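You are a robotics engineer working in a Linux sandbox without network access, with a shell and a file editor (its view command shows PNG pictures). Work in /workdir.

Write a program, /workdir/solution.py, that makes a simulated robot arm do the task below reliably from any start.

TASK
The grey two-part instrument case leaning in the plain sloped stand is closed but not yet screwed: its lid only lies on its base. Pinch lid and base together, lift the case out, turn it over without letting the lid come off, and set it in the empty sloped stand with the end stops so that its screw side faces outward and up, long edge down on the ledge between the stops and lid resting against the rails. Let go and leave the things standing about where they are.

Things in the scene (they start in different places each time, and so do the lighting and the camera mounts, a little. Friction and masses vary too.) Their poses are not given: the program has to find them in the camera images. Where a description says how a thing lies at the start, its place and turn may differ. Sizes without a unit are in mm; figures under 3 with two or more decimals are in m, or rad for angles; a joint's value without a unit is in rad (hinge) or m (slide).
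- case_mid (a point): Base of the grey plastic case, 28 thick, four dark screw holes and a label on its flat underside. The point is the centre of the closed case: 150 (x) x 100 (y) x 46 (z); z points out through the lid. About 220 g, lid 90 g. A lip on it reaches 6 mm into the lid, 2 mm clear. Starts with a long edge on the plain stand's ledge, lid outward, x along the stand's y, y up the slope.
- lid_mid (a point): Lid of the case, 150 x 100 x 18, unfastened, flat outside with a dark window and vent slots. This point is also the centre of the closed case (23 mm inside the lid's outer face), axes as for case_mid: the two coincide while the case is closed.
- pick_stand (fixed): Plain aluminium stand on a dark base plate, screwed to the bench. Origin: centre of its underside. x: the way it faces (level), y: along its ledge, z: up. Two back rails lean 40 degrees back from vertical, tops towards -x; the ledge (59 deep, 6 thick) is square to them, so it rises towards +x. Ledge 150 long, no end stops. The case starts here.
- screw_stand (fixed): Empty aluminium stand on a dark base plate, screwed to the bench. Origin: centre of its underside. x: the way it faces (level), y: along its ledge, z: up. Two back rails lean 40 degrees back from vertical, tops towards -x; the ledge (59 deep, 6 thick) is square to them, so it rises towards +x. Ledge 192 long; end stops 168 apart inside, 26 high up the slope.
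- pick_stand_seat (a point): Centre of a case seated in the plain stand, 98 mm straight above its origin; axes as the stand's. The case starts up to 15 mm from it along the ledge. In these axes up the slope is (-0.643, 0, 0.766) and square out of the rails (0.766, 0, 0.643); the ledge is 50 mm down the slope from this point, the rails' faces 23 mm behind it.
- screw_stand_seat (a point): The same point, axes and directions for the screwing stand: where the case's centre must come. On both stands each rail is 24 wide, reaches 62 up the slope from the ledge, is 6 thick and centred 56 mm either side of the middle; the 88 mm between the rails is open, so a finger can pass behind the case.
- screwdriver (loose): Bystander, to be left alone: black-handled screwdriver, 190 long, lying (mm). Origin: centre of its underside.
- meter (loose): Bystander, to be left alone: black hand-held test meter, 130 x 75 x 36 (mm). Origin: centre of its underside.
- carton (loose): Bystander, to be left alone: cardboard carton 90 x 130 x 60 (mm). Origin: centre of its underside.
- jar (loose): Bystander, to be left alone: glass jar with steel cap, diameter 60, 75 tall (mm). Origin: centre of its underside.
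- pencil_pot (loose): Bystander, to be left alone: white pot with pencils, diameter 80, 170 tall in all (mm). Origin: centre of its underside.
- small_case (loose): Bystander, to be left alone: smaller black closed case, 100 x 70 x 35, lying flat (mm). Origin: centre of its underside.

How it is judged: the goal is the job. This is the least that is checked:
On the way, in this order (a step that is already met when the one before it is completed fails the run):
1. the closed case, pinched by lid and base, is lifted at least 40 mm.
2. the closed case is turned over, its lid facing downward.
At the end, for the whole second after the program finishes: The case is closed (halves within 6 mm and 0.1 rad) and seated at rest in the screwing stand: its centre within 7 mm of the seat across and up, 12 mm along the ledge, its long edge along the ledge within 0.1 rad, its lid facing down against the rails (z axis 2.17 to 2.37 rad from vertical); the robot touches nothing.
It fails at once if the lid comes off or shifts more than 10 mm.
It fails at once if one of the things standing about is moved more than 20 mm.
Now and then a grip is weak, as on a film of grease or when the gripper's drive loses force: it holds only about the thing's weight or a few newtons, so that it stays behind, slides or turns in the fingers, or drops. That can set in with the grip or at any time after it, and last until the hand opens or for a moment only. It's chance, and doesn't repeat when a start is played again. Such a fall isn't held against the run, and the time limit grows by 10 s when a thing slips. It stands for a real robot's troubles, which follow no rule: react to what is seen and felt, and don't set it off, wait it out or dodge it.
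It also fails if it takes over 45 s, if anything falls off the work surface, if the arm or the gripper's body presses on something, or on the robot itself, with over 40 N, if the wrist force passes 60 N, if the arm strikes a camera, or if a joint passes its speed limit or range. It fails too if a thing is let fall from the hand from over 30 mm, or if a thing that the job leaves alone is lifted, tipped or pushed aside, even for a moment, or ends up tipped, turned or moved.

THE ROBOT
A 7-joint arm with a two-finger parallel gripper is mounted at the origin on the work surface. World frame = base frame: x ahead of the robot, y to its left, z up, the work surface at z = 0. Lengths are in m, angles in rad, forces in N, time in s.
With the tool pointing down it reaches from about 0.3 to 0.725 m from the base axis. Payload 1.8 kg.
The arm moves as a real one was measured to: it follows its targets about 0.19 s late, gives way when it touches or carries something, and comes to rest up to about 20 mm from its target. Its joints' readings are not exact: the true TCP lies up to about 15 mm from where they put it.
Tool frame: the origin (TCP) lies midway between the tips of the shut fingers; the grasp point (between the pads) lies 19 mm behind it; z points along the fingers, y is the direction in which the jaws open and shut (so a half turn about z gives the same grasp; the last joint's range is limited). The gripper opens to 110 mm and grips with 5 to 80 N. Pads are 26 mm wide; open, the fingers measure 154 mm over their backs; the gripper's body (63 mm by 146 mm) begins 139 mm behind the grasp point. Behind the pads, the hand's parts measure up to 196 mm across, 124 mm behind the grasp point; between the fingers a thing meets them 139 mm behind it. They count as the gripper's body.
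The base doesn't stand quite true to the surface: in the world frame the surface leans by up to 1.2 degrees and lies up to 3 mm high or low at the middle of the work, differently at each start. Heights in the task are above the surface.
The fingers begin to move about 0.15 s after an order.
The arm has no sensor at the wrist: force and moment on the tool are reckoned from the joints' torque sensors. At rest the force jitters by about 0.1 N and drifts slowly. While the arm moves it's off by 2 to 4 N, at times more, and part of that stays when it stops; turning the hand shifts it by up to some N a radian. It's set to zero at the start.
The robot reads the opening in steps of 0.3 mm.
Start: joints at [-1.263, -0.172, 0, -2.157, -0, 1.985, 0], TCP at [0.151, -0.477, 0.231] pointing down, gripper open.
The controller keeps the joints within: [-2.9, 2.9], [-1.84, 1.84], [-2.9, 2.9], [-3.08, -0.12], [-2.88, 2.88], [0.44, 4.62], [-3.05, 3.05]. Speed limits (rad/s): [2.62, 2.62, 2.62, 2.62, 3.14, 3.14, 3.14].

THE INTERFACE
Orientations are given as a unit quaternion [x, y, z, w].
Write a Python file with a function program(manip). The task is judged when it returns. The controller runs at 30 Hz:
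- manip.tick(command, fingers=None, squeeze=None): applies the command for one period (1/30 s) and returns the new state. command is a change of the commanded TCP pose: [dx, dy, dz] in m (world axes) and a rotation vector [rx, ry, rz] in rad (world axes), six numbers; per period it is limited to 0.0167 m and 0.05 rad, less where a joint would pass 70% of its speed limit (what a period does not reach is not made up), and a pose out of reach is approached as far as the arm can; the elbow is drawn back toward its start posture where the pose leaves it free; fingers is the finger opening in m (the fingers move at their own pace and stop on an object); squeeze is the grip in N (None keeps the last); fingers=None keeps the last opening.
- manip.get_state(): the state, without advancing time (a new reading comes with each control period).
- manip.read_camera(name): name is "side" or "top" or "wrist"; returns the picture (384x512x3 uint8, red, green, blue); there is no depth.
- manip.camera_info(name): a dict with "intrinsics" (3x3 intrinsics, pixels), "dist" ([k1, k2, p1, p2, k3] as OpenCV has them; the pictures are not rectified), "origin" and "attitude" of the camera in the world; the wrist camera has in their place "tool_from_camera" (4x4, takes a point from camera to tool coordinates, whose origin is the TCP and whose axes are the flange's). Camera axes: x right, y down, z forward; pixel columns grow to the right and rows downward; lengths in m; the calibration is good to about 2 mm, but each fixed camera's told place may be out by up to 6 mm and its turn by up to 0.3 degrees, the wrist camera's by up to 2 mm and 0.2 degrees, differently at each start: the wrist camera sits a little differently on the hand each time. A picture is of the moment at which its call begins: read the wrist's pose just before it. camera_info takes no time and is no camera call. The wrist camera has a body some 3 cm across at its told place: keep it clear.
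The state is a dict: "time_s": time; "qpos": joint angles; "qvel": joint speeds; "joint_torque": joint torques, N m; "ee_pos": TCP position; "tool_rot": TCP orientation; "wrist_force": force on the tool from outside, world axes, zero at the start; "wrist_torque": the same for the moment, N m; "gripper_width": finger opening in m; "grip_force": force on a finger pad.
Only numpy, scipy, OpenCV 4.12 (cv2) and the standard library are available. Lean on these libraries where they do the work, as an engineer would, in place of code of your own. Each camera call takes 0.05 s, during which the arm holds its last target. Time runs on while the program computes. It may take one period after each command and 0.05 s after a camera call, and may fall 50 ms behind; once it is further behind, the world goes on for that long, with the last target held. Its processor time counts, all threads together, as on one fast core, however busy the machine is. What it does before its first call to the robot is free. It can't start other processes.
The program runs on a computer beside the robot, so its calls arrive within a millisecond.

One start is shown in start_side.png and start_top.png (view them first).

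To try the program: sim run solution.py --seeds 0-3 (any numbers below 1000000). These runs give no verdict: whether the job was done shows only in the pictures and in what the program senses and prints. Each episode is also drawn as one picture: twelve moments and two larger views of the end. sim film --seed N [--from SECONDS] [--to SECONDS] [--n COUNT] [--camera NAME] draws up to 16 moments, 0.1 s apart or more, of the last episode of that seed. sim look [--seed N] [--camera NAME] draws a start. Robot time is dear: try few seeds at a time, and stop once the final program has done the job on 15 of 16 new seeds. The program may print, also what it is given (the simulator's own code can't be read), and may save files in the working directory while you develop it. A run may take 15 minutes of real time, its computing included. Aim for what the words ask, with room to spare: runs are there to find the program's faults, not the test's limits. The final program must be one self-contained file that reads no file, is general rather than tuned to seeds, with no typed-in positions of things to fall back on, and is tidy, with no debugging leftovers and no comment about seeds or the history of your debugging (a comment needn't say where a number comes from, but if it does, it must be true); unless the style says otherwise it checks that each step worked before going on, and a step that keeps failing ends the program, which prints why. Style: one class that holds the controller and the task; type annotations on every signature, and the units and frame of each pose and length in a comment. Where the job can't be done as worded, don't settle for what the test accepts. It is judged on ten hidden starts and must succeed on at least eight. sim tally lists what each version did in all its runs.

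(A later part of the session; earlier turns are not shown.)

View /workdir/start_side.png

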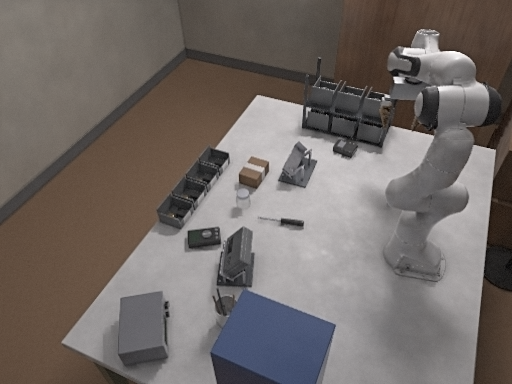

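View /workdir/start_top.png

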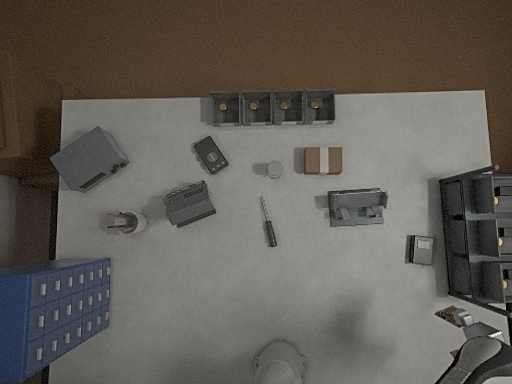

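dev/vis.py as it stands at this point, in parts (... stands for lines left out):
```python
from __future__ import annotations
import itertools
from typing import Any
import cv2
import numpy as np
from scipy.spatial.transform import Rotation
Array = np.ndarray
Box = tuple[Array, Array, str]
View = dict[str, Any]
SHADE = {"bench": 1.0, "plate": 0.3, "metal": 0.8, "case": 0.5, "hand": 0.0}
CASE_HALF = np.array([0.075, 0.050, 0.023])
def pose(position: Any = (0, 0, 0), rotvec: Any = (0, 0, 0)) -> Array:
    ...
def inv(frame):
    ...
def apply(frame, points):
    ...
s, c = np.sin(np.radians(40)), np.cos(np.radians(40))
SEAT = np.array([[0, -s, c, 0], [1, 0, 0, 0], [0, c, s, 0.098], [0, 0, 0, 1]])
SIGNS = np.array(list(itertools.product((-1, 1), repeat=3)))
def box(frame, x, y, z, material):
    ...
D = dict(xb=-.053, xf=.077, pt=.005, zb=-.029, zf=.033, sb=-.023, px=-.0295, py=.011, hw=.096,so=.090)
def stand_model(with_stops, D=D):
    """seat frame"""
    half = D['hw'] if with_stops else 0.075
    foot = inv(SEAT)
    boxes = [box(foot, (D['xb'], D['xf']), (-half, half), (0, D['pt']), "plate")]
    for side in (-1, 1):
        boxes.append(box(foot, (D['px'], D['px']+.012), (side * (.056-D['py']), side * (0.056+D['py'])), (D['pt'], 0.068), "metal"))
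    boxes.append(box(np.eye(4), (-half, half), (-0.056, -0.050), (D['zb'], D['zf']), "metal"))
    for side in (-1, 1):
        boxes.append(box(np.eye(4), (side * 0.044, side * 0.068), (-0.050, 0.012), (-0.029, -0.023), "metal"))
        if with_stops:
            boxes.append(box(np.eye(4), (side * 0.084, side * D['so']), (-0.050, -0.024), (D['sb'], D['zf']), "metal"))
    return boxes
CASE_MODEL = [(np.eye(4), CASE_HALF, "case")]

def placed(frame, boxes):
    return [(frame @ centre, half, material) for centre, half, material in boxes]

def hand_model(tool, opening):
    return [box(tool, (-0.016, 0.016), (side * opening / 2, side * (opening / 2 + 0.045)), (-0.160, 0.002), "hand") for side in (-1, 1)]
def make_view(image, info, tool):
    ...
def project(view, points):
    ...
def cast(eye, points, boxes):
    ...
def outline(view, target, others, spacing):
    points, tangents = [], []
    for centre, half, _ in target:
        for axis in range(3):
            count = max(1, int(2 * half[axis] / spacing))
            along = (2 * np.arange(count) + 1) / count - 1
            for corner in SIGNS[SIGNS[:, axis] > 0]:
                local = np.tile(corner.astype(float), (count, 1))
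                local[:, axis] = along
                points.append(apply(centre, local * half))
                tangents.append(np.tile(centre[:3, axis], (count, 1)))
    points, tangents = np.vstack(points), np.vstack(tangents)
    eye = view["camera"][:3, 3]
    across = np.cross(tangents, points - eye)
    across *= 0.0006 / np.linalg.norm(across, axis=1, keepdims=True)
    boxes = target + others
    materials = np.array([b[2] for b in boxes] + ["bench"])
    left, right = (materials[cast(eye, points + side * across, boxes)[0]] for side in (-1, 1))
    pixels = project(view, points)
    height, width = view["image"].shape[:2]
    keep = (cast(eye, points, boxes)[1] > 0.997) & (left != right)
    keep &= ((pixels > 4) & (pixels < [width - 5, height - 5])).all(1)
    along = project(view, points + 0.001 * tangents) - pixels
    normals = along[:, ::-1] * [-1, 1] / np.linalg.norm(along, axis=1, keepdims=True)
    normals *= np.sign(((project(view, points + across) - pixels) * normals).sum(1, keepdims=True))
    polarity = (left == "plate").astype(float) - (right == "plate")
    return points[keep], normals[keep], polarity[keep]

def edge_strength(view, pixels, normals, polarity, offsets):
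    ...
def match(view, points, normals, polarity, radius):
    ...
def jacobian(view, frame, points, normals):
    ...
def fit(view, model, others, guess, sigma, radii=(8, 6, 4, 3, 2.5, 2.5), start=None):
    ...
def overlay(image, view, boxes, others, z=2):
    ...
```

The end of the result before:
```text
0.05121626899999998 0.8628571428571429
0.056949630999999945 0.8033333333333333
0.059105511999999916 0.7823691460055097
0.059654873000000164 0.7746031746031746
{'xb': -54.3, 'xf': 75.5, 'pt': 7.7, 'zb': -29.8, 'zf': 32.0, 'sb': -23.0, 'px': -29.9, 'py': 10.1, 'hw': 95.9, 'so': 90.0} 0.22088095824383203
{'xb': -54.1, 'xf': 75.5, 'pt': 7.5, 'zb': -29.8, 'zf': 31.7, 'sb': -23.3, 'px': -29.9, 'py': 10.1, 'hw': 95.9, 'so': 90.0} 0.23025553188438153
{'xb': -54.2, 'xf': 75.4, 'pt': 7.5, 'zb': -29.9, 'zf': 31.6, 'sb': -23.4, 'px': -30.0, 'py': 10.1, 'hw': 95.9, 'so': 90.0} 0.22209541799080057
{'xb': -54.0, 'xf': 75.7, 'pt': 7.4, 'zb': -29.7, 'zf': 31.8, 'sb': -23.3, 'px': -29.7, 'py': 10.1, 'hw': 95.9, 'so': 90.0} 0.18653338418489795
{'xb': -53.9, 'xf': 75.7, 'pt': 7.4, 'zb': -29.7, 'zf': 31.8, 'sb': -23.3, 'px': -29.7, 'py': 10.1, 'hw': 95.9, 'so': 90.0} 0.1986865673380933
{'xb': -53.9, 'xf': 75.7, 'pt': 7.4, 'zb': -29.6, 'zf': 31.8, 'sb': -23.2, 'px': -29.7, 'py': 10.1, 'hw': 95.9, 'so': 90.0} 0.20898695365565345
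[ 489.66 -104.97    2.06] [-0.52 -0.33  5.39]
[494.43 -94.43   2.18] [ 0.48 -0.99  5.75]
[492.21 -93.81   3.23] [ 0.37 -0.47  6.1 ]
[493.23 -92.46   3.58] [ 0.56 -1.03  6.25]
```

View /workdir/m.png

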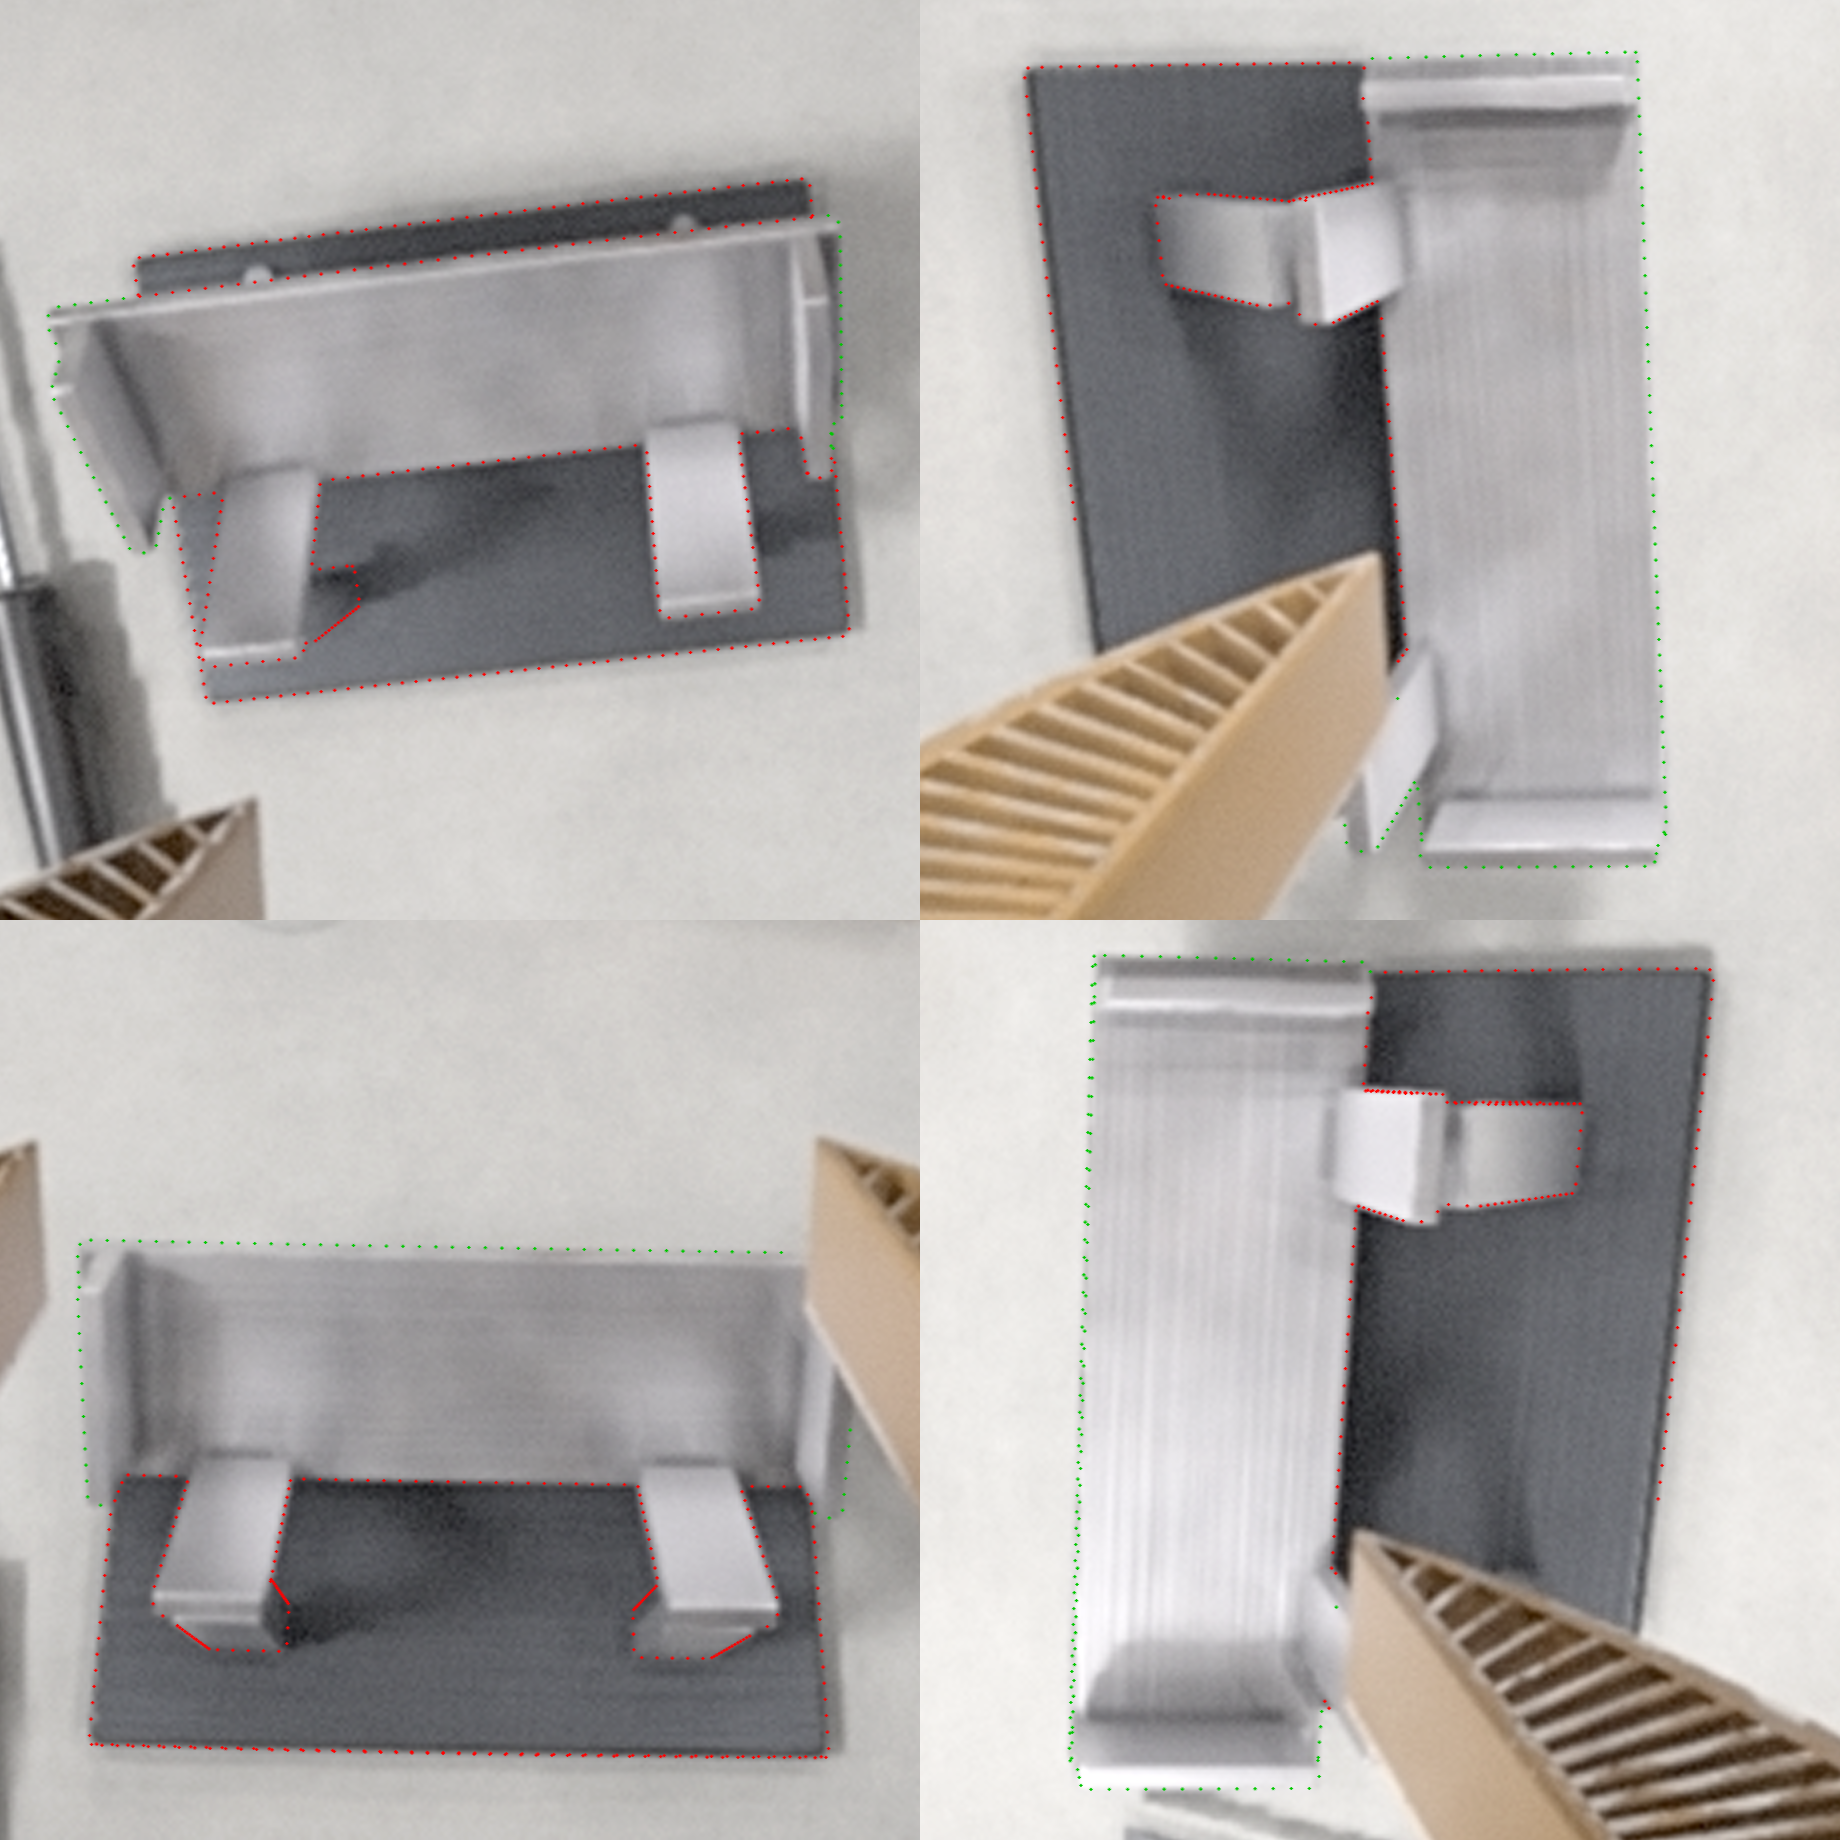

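```bash
cd /workdir/dev; sed -i 's/^D = dict.*/D = dict(xb=-.054, xf=.076, pt=.008, zb=-.0295, zf=.031, sb=-.023, px=-.030, py=.010, hw=.096,so=.090)/' vis.py
cat >> vis.py <<'E'

def paint(view, boxes, margin):
    corners = project(view, np.array([apply(centre, SIGNS * half) for centre, half, _ in boxes]))
    origin = np.floor(corners.min((0, 1))).astype(int) - margin
    size = np.ceil(corners.max((0, 1))).astype(int) + margin - origin
    canvas = np.full(size[::-1], 200, np.uint8)
    mask=np.zeros_like(canvas)
    for pixels, (_, _, material) in zip(corners, boxes):
        hull=cv2.convexHull(np.int32((pixels - origin) * 16))
        cv2.fillConvexPoly(canvas, hull, 200 * SHADE[material], cv2.LINE_8, 4)
        cv2.fillConvexPoly(mask, hull, 1, cv2.LINE_8, 4)
    mask=cv2.dilate(mask,np.ones((2*margin+1,)*2,np.uint8))
    return cv2.GaussianBlur(canvas.astype(np.float32), (0, 0), 0.8), mask.astype(np.float32), origin

def search(view, model, reach=22):
    grey = np.exp(view["image"].mean(2))
    grey = cv2.copyMakeBorder(grey,0,0,0,0,cv2.BORDER_REPLICATE)
    out=[]
    for x, y in itertools.product((0.45, 0.60), np.arange(-0.3, 0.31, 0.15)):
        best=(-1,None)
        for heading in np.radians(np.arange(-45, 46, 7.5)):
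            seat = pose((x, y, 0), (0, 0, heading)) @ SEAT
            template, mask, origin = paint(view, placed(seat, model), 4)
            low = origin - reach
            window = grey[low[1]:low[1] + template.shape[0] + 2 * reach, low[0]:low[0] + template.shape[1] + 2 * reach]
            _, score, _, where = cv2.minMaxLoc(cv2.matchTemplate(window, template, cv2.TM_CCOEFF_NORMED,mask=mask))
            if score > best[0]:
                pixel = project(view, seat[:3, 3])
                slope = np.array([project(view, seat[:3, 3] + d) - pixel for d in 0.01 * np.eye(3)[:2]]).T / 0.01
                best = score, pose((*np.linalg.solve(slope, np.array(where) - reach), 0)) @ seat
        out.append(best)
    return sorted(out,key=lambda b:-b[0])
E
cat > toptest.py <<'E'
from vis import *
import pickle,time,glob
cv2.setNumThreads(1)
np.set_printoptions(precision=3,suppress=True,linewidth=170)
d=pickle.load(open(sorted(glob.glob('../data/p0*'))[0],'rb'));ref,ci=d['top']
def reg(im):
    g=lambda a:cv2.cvtColor(a,cv2.COLOR_RGB2GRAY).astype('f4')
    m=cv2.matchTemplate(g(im)[60:160,170:380],g(ref)[92:132,200:335],cv2.TM_CCOEFF_NORMED);return np.array(cv2.minMaxLoc(m)[3])-[30,32]
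I=[];R=[]
for s in range(48):
    im=cv2.imread(f'../pics/look_{s+8}.png')[...,::-1];c=dict(ci);K=ci['intrinsics'].copy();K[:2,2]+=reg(im);c['intrinsics']=K
    v=make_view(im,c,None);t=time.process_time();row=[];B=[];txt=''
    for model in (stand_model(False)+CASE_MODEL,stand_model(True)):
        o=search(v,model);sc,f=o[0];sec=max(a for a,g in o if np.linalg.norm(g[:3,3]-f[:3,3])>.08)
        g=f@inv(SEAT);h=np.arctan2(g[1,0],g[0,0]);p7=f[:3,3]+.329*f[:3,1];row+=[*g[:2,3],h,np.hypot(*p7[:2])];B+=placed(f,model);txt+=f' {sc:.2f}/{sec:.2f}'
    print(s,txt,np.array(row),round(time.process_time()-t,2));R.append(row)
    I.append(overlay(im,v,B,[],2)[270:560,260:830])
np.save('../data/stands.npy',R)
cv2.imwrite('../m.png',np.vstack([np.hstack(I[r*4:r*4+4]) for r in range(6)]))
E
python3 toptest.py
```

View /workdir/m.png

```text
0  0.77/0.66 0.86/0.53 [ 0.443  0.28   0.131  0.344  0.493 -0.092  0.131  0.307] 0.89
1  0.77/0.43 0.80/0.59 [ 0.437 -0.222 -0.131  0.299  0.587  0.214  0.     0.432] 0.81
2  0.71/0.71 0.81/0.57 [ 0.499  0.298  0.262  0.382  0.505 -0.073 -0.262  0.301] 0.91
3  0.74/0.71 0.77/0.59 [ 0.456 -0.213 -0.262  0.297  0.542  0.153 -0.262  0.397] 0.84
4  0.78/0.44 0.78/0.57 [ 0.637  0.127 -0.131  0.455  0.556 -0.149 -0.131  0.367] 0.87
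5  0.84/0.63 0.68/0.56 [ 0.57  -0.275  0.262  0.492  0.539  0.355 -0.262  0.53 ] 0.86
6  0.66/0.57 0.86/0.63 [ 0.502  0.279  0.785  0.375  0.456 -0.157 -0.131  0.279] 0.76
7  0.80/0.64 0.88/0.59 [ 0.499 -0.089 -0.131  0.296  0.573  0.173  0.131  0.391] 0.8
8  0.72/0.61 0.80/0.61 [ 0.505  0.249  0.     0.385  0.566 -0.203 -0.131  0.397] 0.81
9  0.77/0.76 0.82/0.66 [ 0.584 -0.239 -0.131  0.43   0.63   0.237  0.262  0.463] 0.88
10  0.70/0.63 0.69/0.59 [ 0.61   0.116 -0.654  0.506  0.593 -0.136  0.131  0.417] 0.87
11  0.80/0.53 0.77/0.57 [ 0.418  0.332  0.     0.391  0.549 -0.281 -0.131  0.424] 0.85
12  0.77/0.58 0.85/0.55 [ 0.526 -0.236  0.131  0.412  0.457  0.213 -0.262  0.368] 0.79
13  0.84/0.68 0.70/0.55 [ 0.59  -0.083  0.393  0.428  0.539  0.2   -0.262  0.421] 0.79
14  0.73/0.73 0.79/0.55 [ 0.648 -0.128  0.262  0.48   0.457  0.157  0.131  0.279] 0.88
15  0.82/0.71 0.63/0.63 [0.617 0.25  0.131 0.464 0.613 0.27  0.131 0.471] 0.78
16  0.83/0.72 0.85/0.54 [ 0.443 -0.166  0.262  0.326  0.545  0.278  0.131  0.419] 0.79
17  0.82/0.67 0.83/0.53 [ 0.594  0.197  0.131  0.42   0.486 -0.148  0.     0.312] 0.8
18  0.78/0.42 0.82/0.58 [ 0.466 -0.307 -0.785  0.354  0.594  0.214  0.     0.438] 0.9
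19  0.77/0.67 0.89/0.51 [ 0.418 -0.282 -0.262  0.312  0.44   0.326  0.     0.398] 0.87
20  0.75/0.63 0.83/0.59 [ 0.63  -0.308  0.     0.52   0.463  0.117  0.262  0.266] 0.82
21  0.73/0.72 0.77/0.55 [ 0.651 -0.118 -0.131  0.451  0.651 -0.128 -0.262  0.453] 0.83
22  0.79/0.73 0.80/0.61 [ 0.512 -0.248  0.131  0.409  0.563  0.302  0.131  0.447] 0.86
23  0.70/0.63 0.78/0.54 [ 0.466  0.157 -0.393  0.361  0.443 -0.189 -0.131  0.284] 0.9
24  0.80/0.64 0.82/0.59 [ 0.48  -0.243 -0.524  0.327  0.427  0.279 -0.262  0.402] 0.8
25  0.75/0.67 0.81/0.53 [ 0.421  0.176 -0.262  0.316  0.424 -0.208  0.131  0.319] 0.82
26  0.69/0.51 0.82/0.63 [ 0.586  0.136  0.131  0.392  0.603 -0.204 -0.131  0.431] 0.77
27  0.74/0.71 0.75/0.69 [ 0.446  0.237 -0.131  0.355  0.45   0.254 -0.131  0.37 ] 0.75
28  0.75/0.59 0.80/0.60 [ 0.463  0.31   0.262  0.364  0.502 -0.231  0.262  0.413] 0.84
29  0.83/0.68 0.84/0.54 [ 0.404  0.146 -0.524  0.335  0.489 -0.299  0.     0.408] 0.83
30  0.86/0.73 0.74/0.59 [ 0.437  0.306  0.524  0.323  0.65  -0.212 -0.131  0.478] 0.85
31  0.63/0.61 0.88/0.65 [ 0.546  0.312  0.524  0.417  0.607  0.067 -0.131  0.409] 0.9
32  0.80/0.62 0.57/0.56 [ 0.651 -0.229  0.262  0.53   0.655 -0.246  0.262  0.542] 0.9
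33  0.73/0.45 0.65/0.52 [ 0.427 -0.325 -0.524  0.328  0.44   0.306  0.     0.382] 0.87
34  0.74/0.68 0.82/0.51 [ 0.496  0.371  0.     0.468  0.56  -0.258  0.131  0.452] 0.83
35  0.76/0.48 0.80/0.67 [ 0.576 -0.352  0.131  0.528  0.426  0.227  0.262  0.281] 0.81
36  0.73/0.69 0.77/0.62 [ 0.479  0.278 -0.131  0.407  0.508 -0.208  0.131  0.38 ] 0.84
37  0.85/0.60 0.83/0.62 [ 0.583 -0.17  -0.131  0.399  0.486  0.147 -0.262  0.347] 0.8
38  0.76/0.69 0.73/0.59 [ 0.453  0.104 -0.262  0.295  0.486 -0.328  0.     0.427] 0.81
39  0.81/0.70 0.82/0.53 [ 0.453 -0.073  0.262  0.279  0.482  0.278 -0.131  0.41 ] 0.91
40  0.84/0.64 0.73/0.62 [ 0.58  -0.259 -0.654  0.432  0.553  0.21  -0.131  0.418] 0.91
41  0.74/0.61 0.82/0.67 [ 0.476  0.238  0.524  0.321  0.556 -0.345  0.     0.487] 0.84
42  0.70/0.64 0.83/0.58 [ 0.502  0.282 -0.131  0.426  0.405 -0.272  0.131  0.357] 0.87
43  0.77/0.56 0.87/0.59 [ 0.485  0.094 -0.131  0.302  0.505 -0.217 -0.131  0.351] 0.86
44  0.69/0.67 0.83/0.55 [ 0.542  0.176  0.     0.375  0.552 -0.216 -0.131  0.391] 0.78
45  0.63/0.50 0.79/0.66 [ 0.614  0.184  0.     0.442  0.496 -0.109  0.     0.304] 0.76
46  0.63/0.59 0.75/0.52 [ 0.492 -0.335  0.131  0.459  0.495 -0.358  0.131  0.48 ] 0.8
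47  0.69/0.63 0.84/0.56 [ 0.529  0.146  0.     0.349  0.572 -0.2    0.131  0.428] 0.84
```

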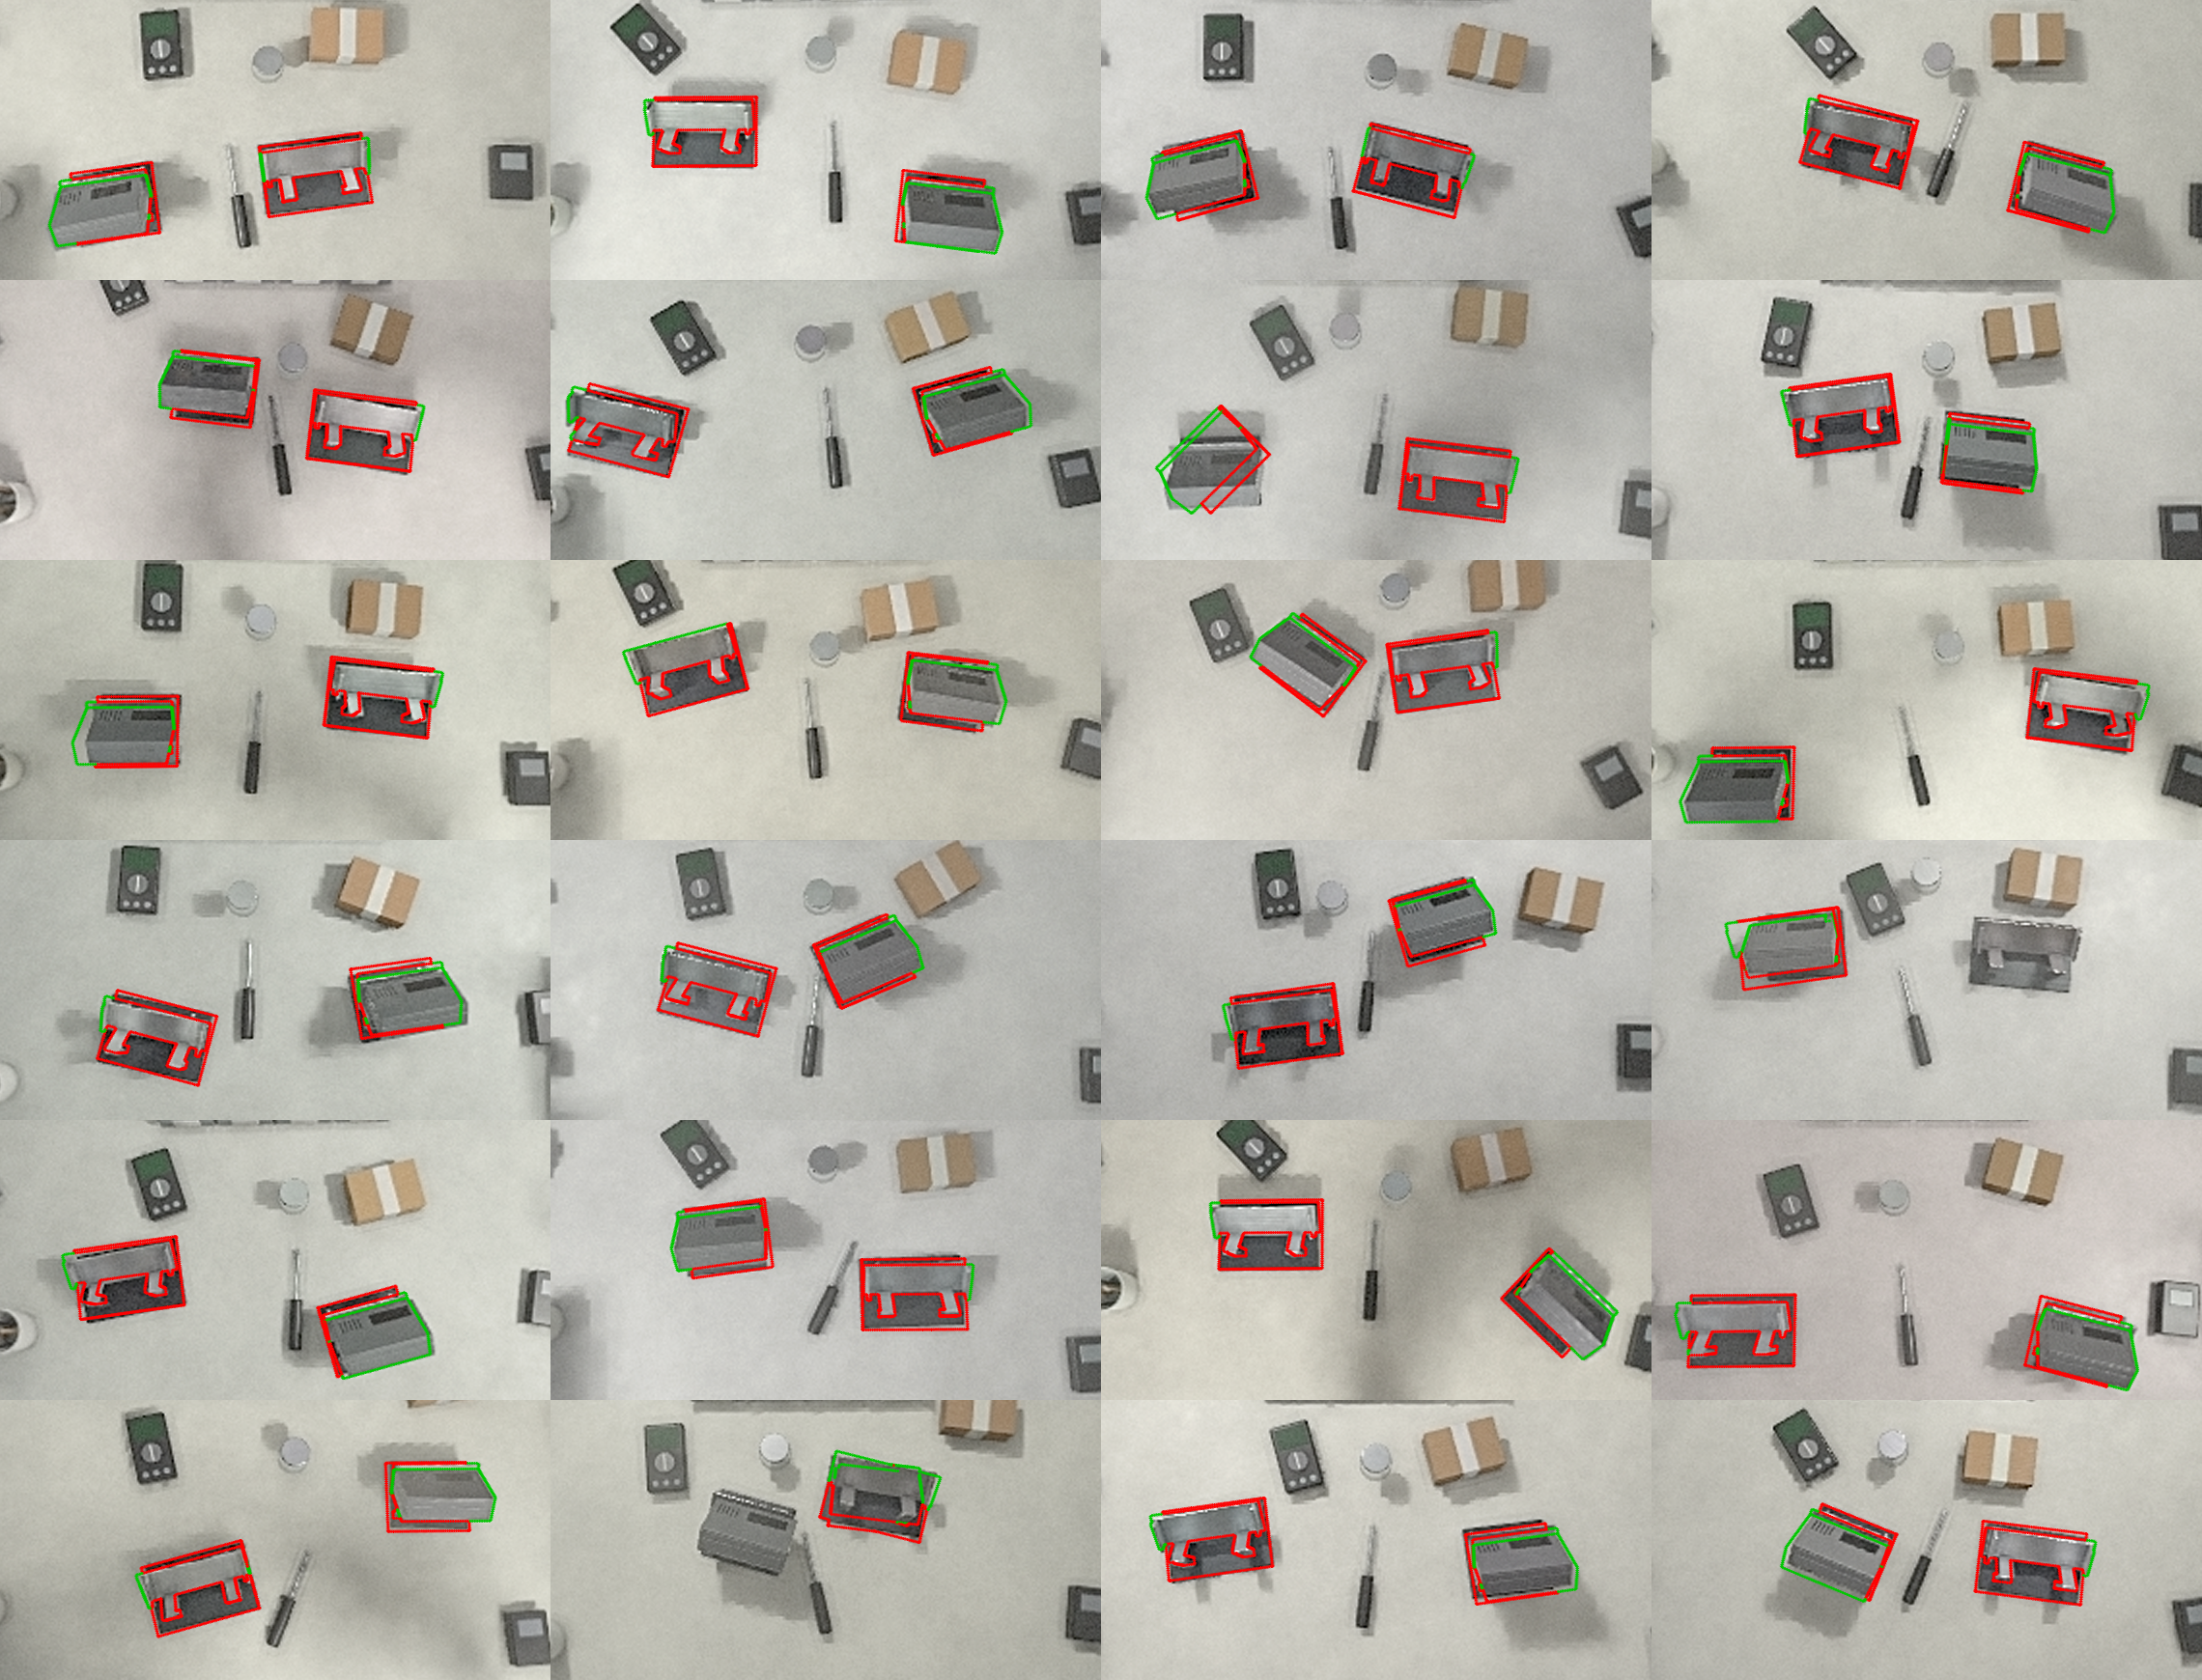

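```bash
cd /workdir/dev; cat > win.py <<'E'
from vis import *
import pickle
np.set_printoptions(precision=1,suppress=True,linewidth=170)
log,sh=pickle.load(open('../data/p1.pkl','rb'))
_,s,im,ci=[s for s in sh if s[0]=='wrist'][1]
tool=pose(s['ee_pos'],Rotation.from_quat(s['tool_rot']).as_rotvec());v=make_view(im,ci,tool)
g=pose([.4444,.2636,.003],[0,0,.176])@SEAT@pose([.009,0,0])
f,sup=fit(v,CASE_MODEL,hand_model(tool,.108),g,np.r_[[.02]*3,[.01]*3]);print(sup,(inv(g)@f)[:3,3]*1e3)
from scipy.optimize import least_squares
for X,Y in [(963,252),(1173,217),(1187,283),(967,322)]:
    m=(np.array([X-667,Y])+.5)/2.9-.5+[120,50]
    print(least_squares(lambda x:project(v,apply(f,np.r_[x,.023]))-m,[0,0]).x*1e3)
E
python3 win.py
```

```text
0.7333333333333333 [1.5 2.3 2.3]
[  9.5 -37.3]
[-60.4 -36.9]
[-60.2  -7.5]
[ 9.7 -6.6]
```

```bash
cd /workdir/dev; python3 - <<'E'
s=open('vis.py').read()
s=s.replace('CASE_MODEL = [(np.eye(4), CASE_HALF, "case")]','CASE_MODEL = [(np.eye(4), CASE_HALF, "case"), box(np.eye(4),(-.06,.01),(-.037,-.007),(.0229,.0232),"dark")]')
s=s.replace('"plate"','"dark"').replace('& (left != right)','& ((left != right) | (left == "case"))')
s=s[:s.index('def paint')]+'''
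from numpy.lib.stride_tricks import sliding_window_view
def edge_maps(view, pad):
    grey = view["image"].mean(2)
    gx, gy = (cv2.Sobel(grey, cv2.CV_32F, *d) / 8 for d in ((1, 0), (0, 1)))
    size = np.hypot(gx, gy) + 1e-6
    maps = []
    for angle in np.arange(16) * np.pi / 8:
        cosine = np.maximum((gx * np.cos(angle) + gy * np.sin(angle)) / size, 0).astype(np.float32)
        maps.append(cv2.GaussianBlur(size / (size + 0.04) * cosine ** 8, (0, 0), 0.7))
    maps = np.array(maps)
    maps = np.concatenate([maps, np.maximum(maps[:8], maps[8:])])
    return sliding_window_view(np.pad(maps, ((0, 0), (pad, pad), (pad, pad))), (2 * pad + 1,) * 2, axis=(1, 2))

def slide(view, maps, model, others, frame, plane, spacing=0.01):
    points, normals, polarity = outline(view, placed(frame, model), others, spacing)
    column, row = np.rint(project(view, points)).astype(int).T
    sector = np.rint(np.arctan2(normals[:, 1], normals[:, 0]) * 8 / np.pi).astype(int)
    scores = maps[np.where(polarity == 0, 16 + sector % 8, (sector + 8 * (polarity < 0)) % 16), row, column].mean(0)
    _, score, _, where = cv2.minMaxLoc(scores)
    centre = points.mean(0)
    slope = (project(view, centre + 0.001 * plane) - project(view, centre)).T / 0.001
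    return score, pose(np.linalg.solve(slope, np.array(where) - len(scores) // 2) @ plane) @ frame

def search(view, maps, model):
    out=[]
    for x, y in itertools.product((0.45, 0.60), np.arange(-0.3, 0.31, 0.15)):
        out.append(max((slide(view, maps, model, [], pose((x, y, 0), (0, 0, h)) @ SEAT, np.eye(3)[:2]) for h in np.radians(np.arange(-48, 49, 8))),key=lambda b:b[0]))
    return sorted(out,key=lambda b:-b[0])
'''
open('vis.py','w').write(s)
s=open('toptest.py').read()
s=s.replace('o=search(v,model)','o=search(v,maps,model)').replace("txt=''","txt='';maps=edge_maps(v,26)").replace("for r in range(6)]))","for r in range(6)]));cv2.imwrite('../m2.png',np.vstack([np.hstack(I[r*4:r*4+4]) for r in range(6,12)]))")
open('toptest.py','w').write(s)
E
python3 toptest.py
```

View /workdir/m2.png

```text
0  0.37/0.33 0.57/0.27 [ 0.443  0.28   0.14   0.342  0.494 -0.091  0.14   0.309] 1.02
1  0.44/0.34 0.50/0.27 [ 0.436 -0.224 -0.14   0.299  0.583  0.214  0.     0.428] 1.03
2  0.38/0.32 0.49/0.24 [ 0.5    0.298  0.279  0.382  0.508 -0.077 -0.279  0.305] 1.03
3  0.46/0.29 0.41/0.29 [ 0.457 -0.22  -0.279  0.301  0.539  0.153 -0.14   0.377] 0.92
4  0.45/0.28 0.43/0.27 [ 0.642  0.126 -0.14   0.459  0.55  -0.149 -0.14   0.361] 0.87
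5  0.45/0.33 0.42/0.35 [ 0.566 -0.271  0.279  0.49   0.534  0.358 -0.279  0.532] 0.86
6  0.42/0.30 0.48/0.30 [ 0.473  0.264  0.     0.371  0.457 -0.157 -0.14   0.278] 0.86
7  0.43/0.29 0.44/0.28 [ 0.505 -0.087 -0.14   0.301  0.572  0.175  0.14   0.39 ] 0.86
8  0.43/0.33 0.46/0.27 [ 0.507  0.235  0.     0.378  0.56  -0.206 -0.14   0.393] 0.83
9  0.39/0.29 0.42/0.20 [ 0.578 -0.232 -0.14   0.421  0.628  0.234  0.279  0.459] 0.83
10  0.43/0.32 0.46/0.23 [ 0.61   0.116 -0.559  0.487  0.589 -0.136  0.14   0.414] 0.87
11  0.48/0.32 0.40/0.33 [ 0.417  0.333  0.     0.391  0.543 -0.276 -0.14   0.415] 0.95
12  0.36/0.30 0.44/0.28 [ 0.516 -0.229  0.14   0.401  0.457  0.216 -0.14   0.349] 1.03
13  0.43/0.30 0.41/0.27 [ 0.59  -0.078  0.419  0.429  0.536  0.206 -0.279  0.425] 1.12
14  0.42/0.31 0.47/0.21 [ 0.652 -0.127  0.279  0.486  0.457  0.154  0.14   0.277] 1.13
15  0.38/0.25 0.35/0.22 [ 0.617  0.245  0.14   0.461  0.596 -0.164 -0.14   0.41 ] 1.15
16  0.41/0.32 0.44/0.27 [ 0.443 -0.17   0.279  0.331  0.539  0.275  0.14   0.411] 1.13
17  0.35/0.34 0.49/0.18 [ 0.59   0.198  0.14   0.416  0.488 -0.148  0.     0.313] 1.13
18  0.47/0.35 0.50/0.23 [ 0.467 -0.307 -0.838  0.358  0.59   0.218  0.     0.436] 1.12
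19  0.33/0.30 0.53/0.22 [0.44  0.306 0.    0.382 0.436 0.327 0.    0.397] 1.14
20  0.43/0.28 0.47/0.24 [ 0.631 -0.312  0.     0.523  0.463  0.112  0.279  0.266] 1.17
21  0.35/0.23 0.42/0.20 [ 0.579  0.105 -0.279  0.409  0.65  -0.126 -0.14   0.451] 1.12
22  0.45/0.28 0.39/0.30 [ 0.519 -0.236  0.14   0.408  0.557  0.299  0.14   0.44 ] 1.1
23  0.38/0.29 0.46/0.24 [ 0.47   0.154 -0.419  0.366  0.443 -0.192 -0.14   0.284] 1.13
24  0.37/0.31 0.46/0.25 [ 0.484 -0.235 -0.419  0.326  0.426  0.278 -0.279  0.403] 1.14
25  0.41/0.31 0.46/0.26 [ 0.42   0.18  -0.279  0.322  0.422 -0.212  0.14   0.322] 1.09
26  0.40/0.25 0.37/0.20 [ 0.579  0.139  0.14   0.386  0.6   -0.207 -0.14   0.428] 1.14
27  0.47/0.33 0.44/0.30 [ 0.59  -0.252 -0.559  0.434  0.45   0.248 -0.14   0.367] 1.11
28  0.45/0.34 0.43/0.29 [ 0.467  0.304  0.279  0.36   0.508 -0.224  0.279  0.416] 1.12
29  0.41/0.32 0.51/0.25 [ 0.403  0.146 -0.559  0.342  0.491 -0.298  0.     0.409] 1.15
30  0.37/0.24 0.38/0.22 [ 0.437  0.303  0.559  0.32   0.65  -0.215 -0.14   0.478] 1.11
31  0.43/0.28 0.45/0.30 [ 0.48  -0.291 -0.279  0.362  0.604  0.071 -0.14   0.407] 1.03
32  0.44/0.27 0.31/0.30 [ 0.653 -0.224  0.279  0.531  0.66  -0.237  0.279  0.544] 1.15
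33  0.39/0.34 0.51/0.23 [ 0.427 -0.326 -0.559  0.327  0.436  0.303  0.     0.377] 1.16
34  0.37/0.30 0.43/0.25 [ 0.501  0.372  0.     0.471  0.557 -0.256  0.14   0.45 ] 1.14
35  0.38/0.29 0.43/0.26 [ 0.572 -0.35   0.     0.502  0.425  0.219  0.279  0.274] 1.15
36  0.40/0.32 0.49/0.25 [ 0.483  0.271 -0.14   0.406  0.511 -0.211  0.14   0.386] 1.15
37  0.40/0.30 0.44/0.32 [ 0.579 -0.167 -0.14   0.394  0.488  0.147 -0.14   0.33 ] 1.16
38  0.37/0.29 0.45/0.26 [ 0.456  0.096 -0.279  0.296  0.488 -0.329  0.     0.43 ] 1.1
39  0.46/0.33 0.55/0.24 [ 0.456 -0.077  0.279  0.286  0.484  0.277 -0.14   0.411] 1.14
40  0.33/0.30 0.43/0.23 [ 0.58  -0.251 -0.698  0.433  0.547  0.217 -0.14   0.418] 1.14
41  0.41/0.24 0.37/0.28 [ 0.483  0.233  0.419  0.325  0.553 -0.344  0.     0.485] 1.08
42  0.36/0.31 0.48/0.23 [ 0.506  0.271 -0.14   0.423  0.402 -0.27   0.14   0.356] 1.1
43  0.46/0.35 0.52/0.30 [ 0.487  0.086 -0.14   0.301  0.509 -0.224 -0.14   0.357] 1.16
44  0.37/0.34 0.46/0.28 [ 0.537  0.188  0.     0.376  0.546 -0.22   0.     0.4  ] 1.09
45  0.51/0.33 0.47/0.25 [ 0.611  0.188  0.     0.441  0.495 -0.106  0.     0.303] 1.2
46  0.47/0.29 0.48/0.27 [ 0.565  0.119  0.     0.373  0.494 -0.361  0.14   0.483] 1.16
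47  0.45/0.30 0.45/0.28 [ 0.523  0.147  0.     0.345  0.567 -0.199  0.14   0.425] 1.18
```

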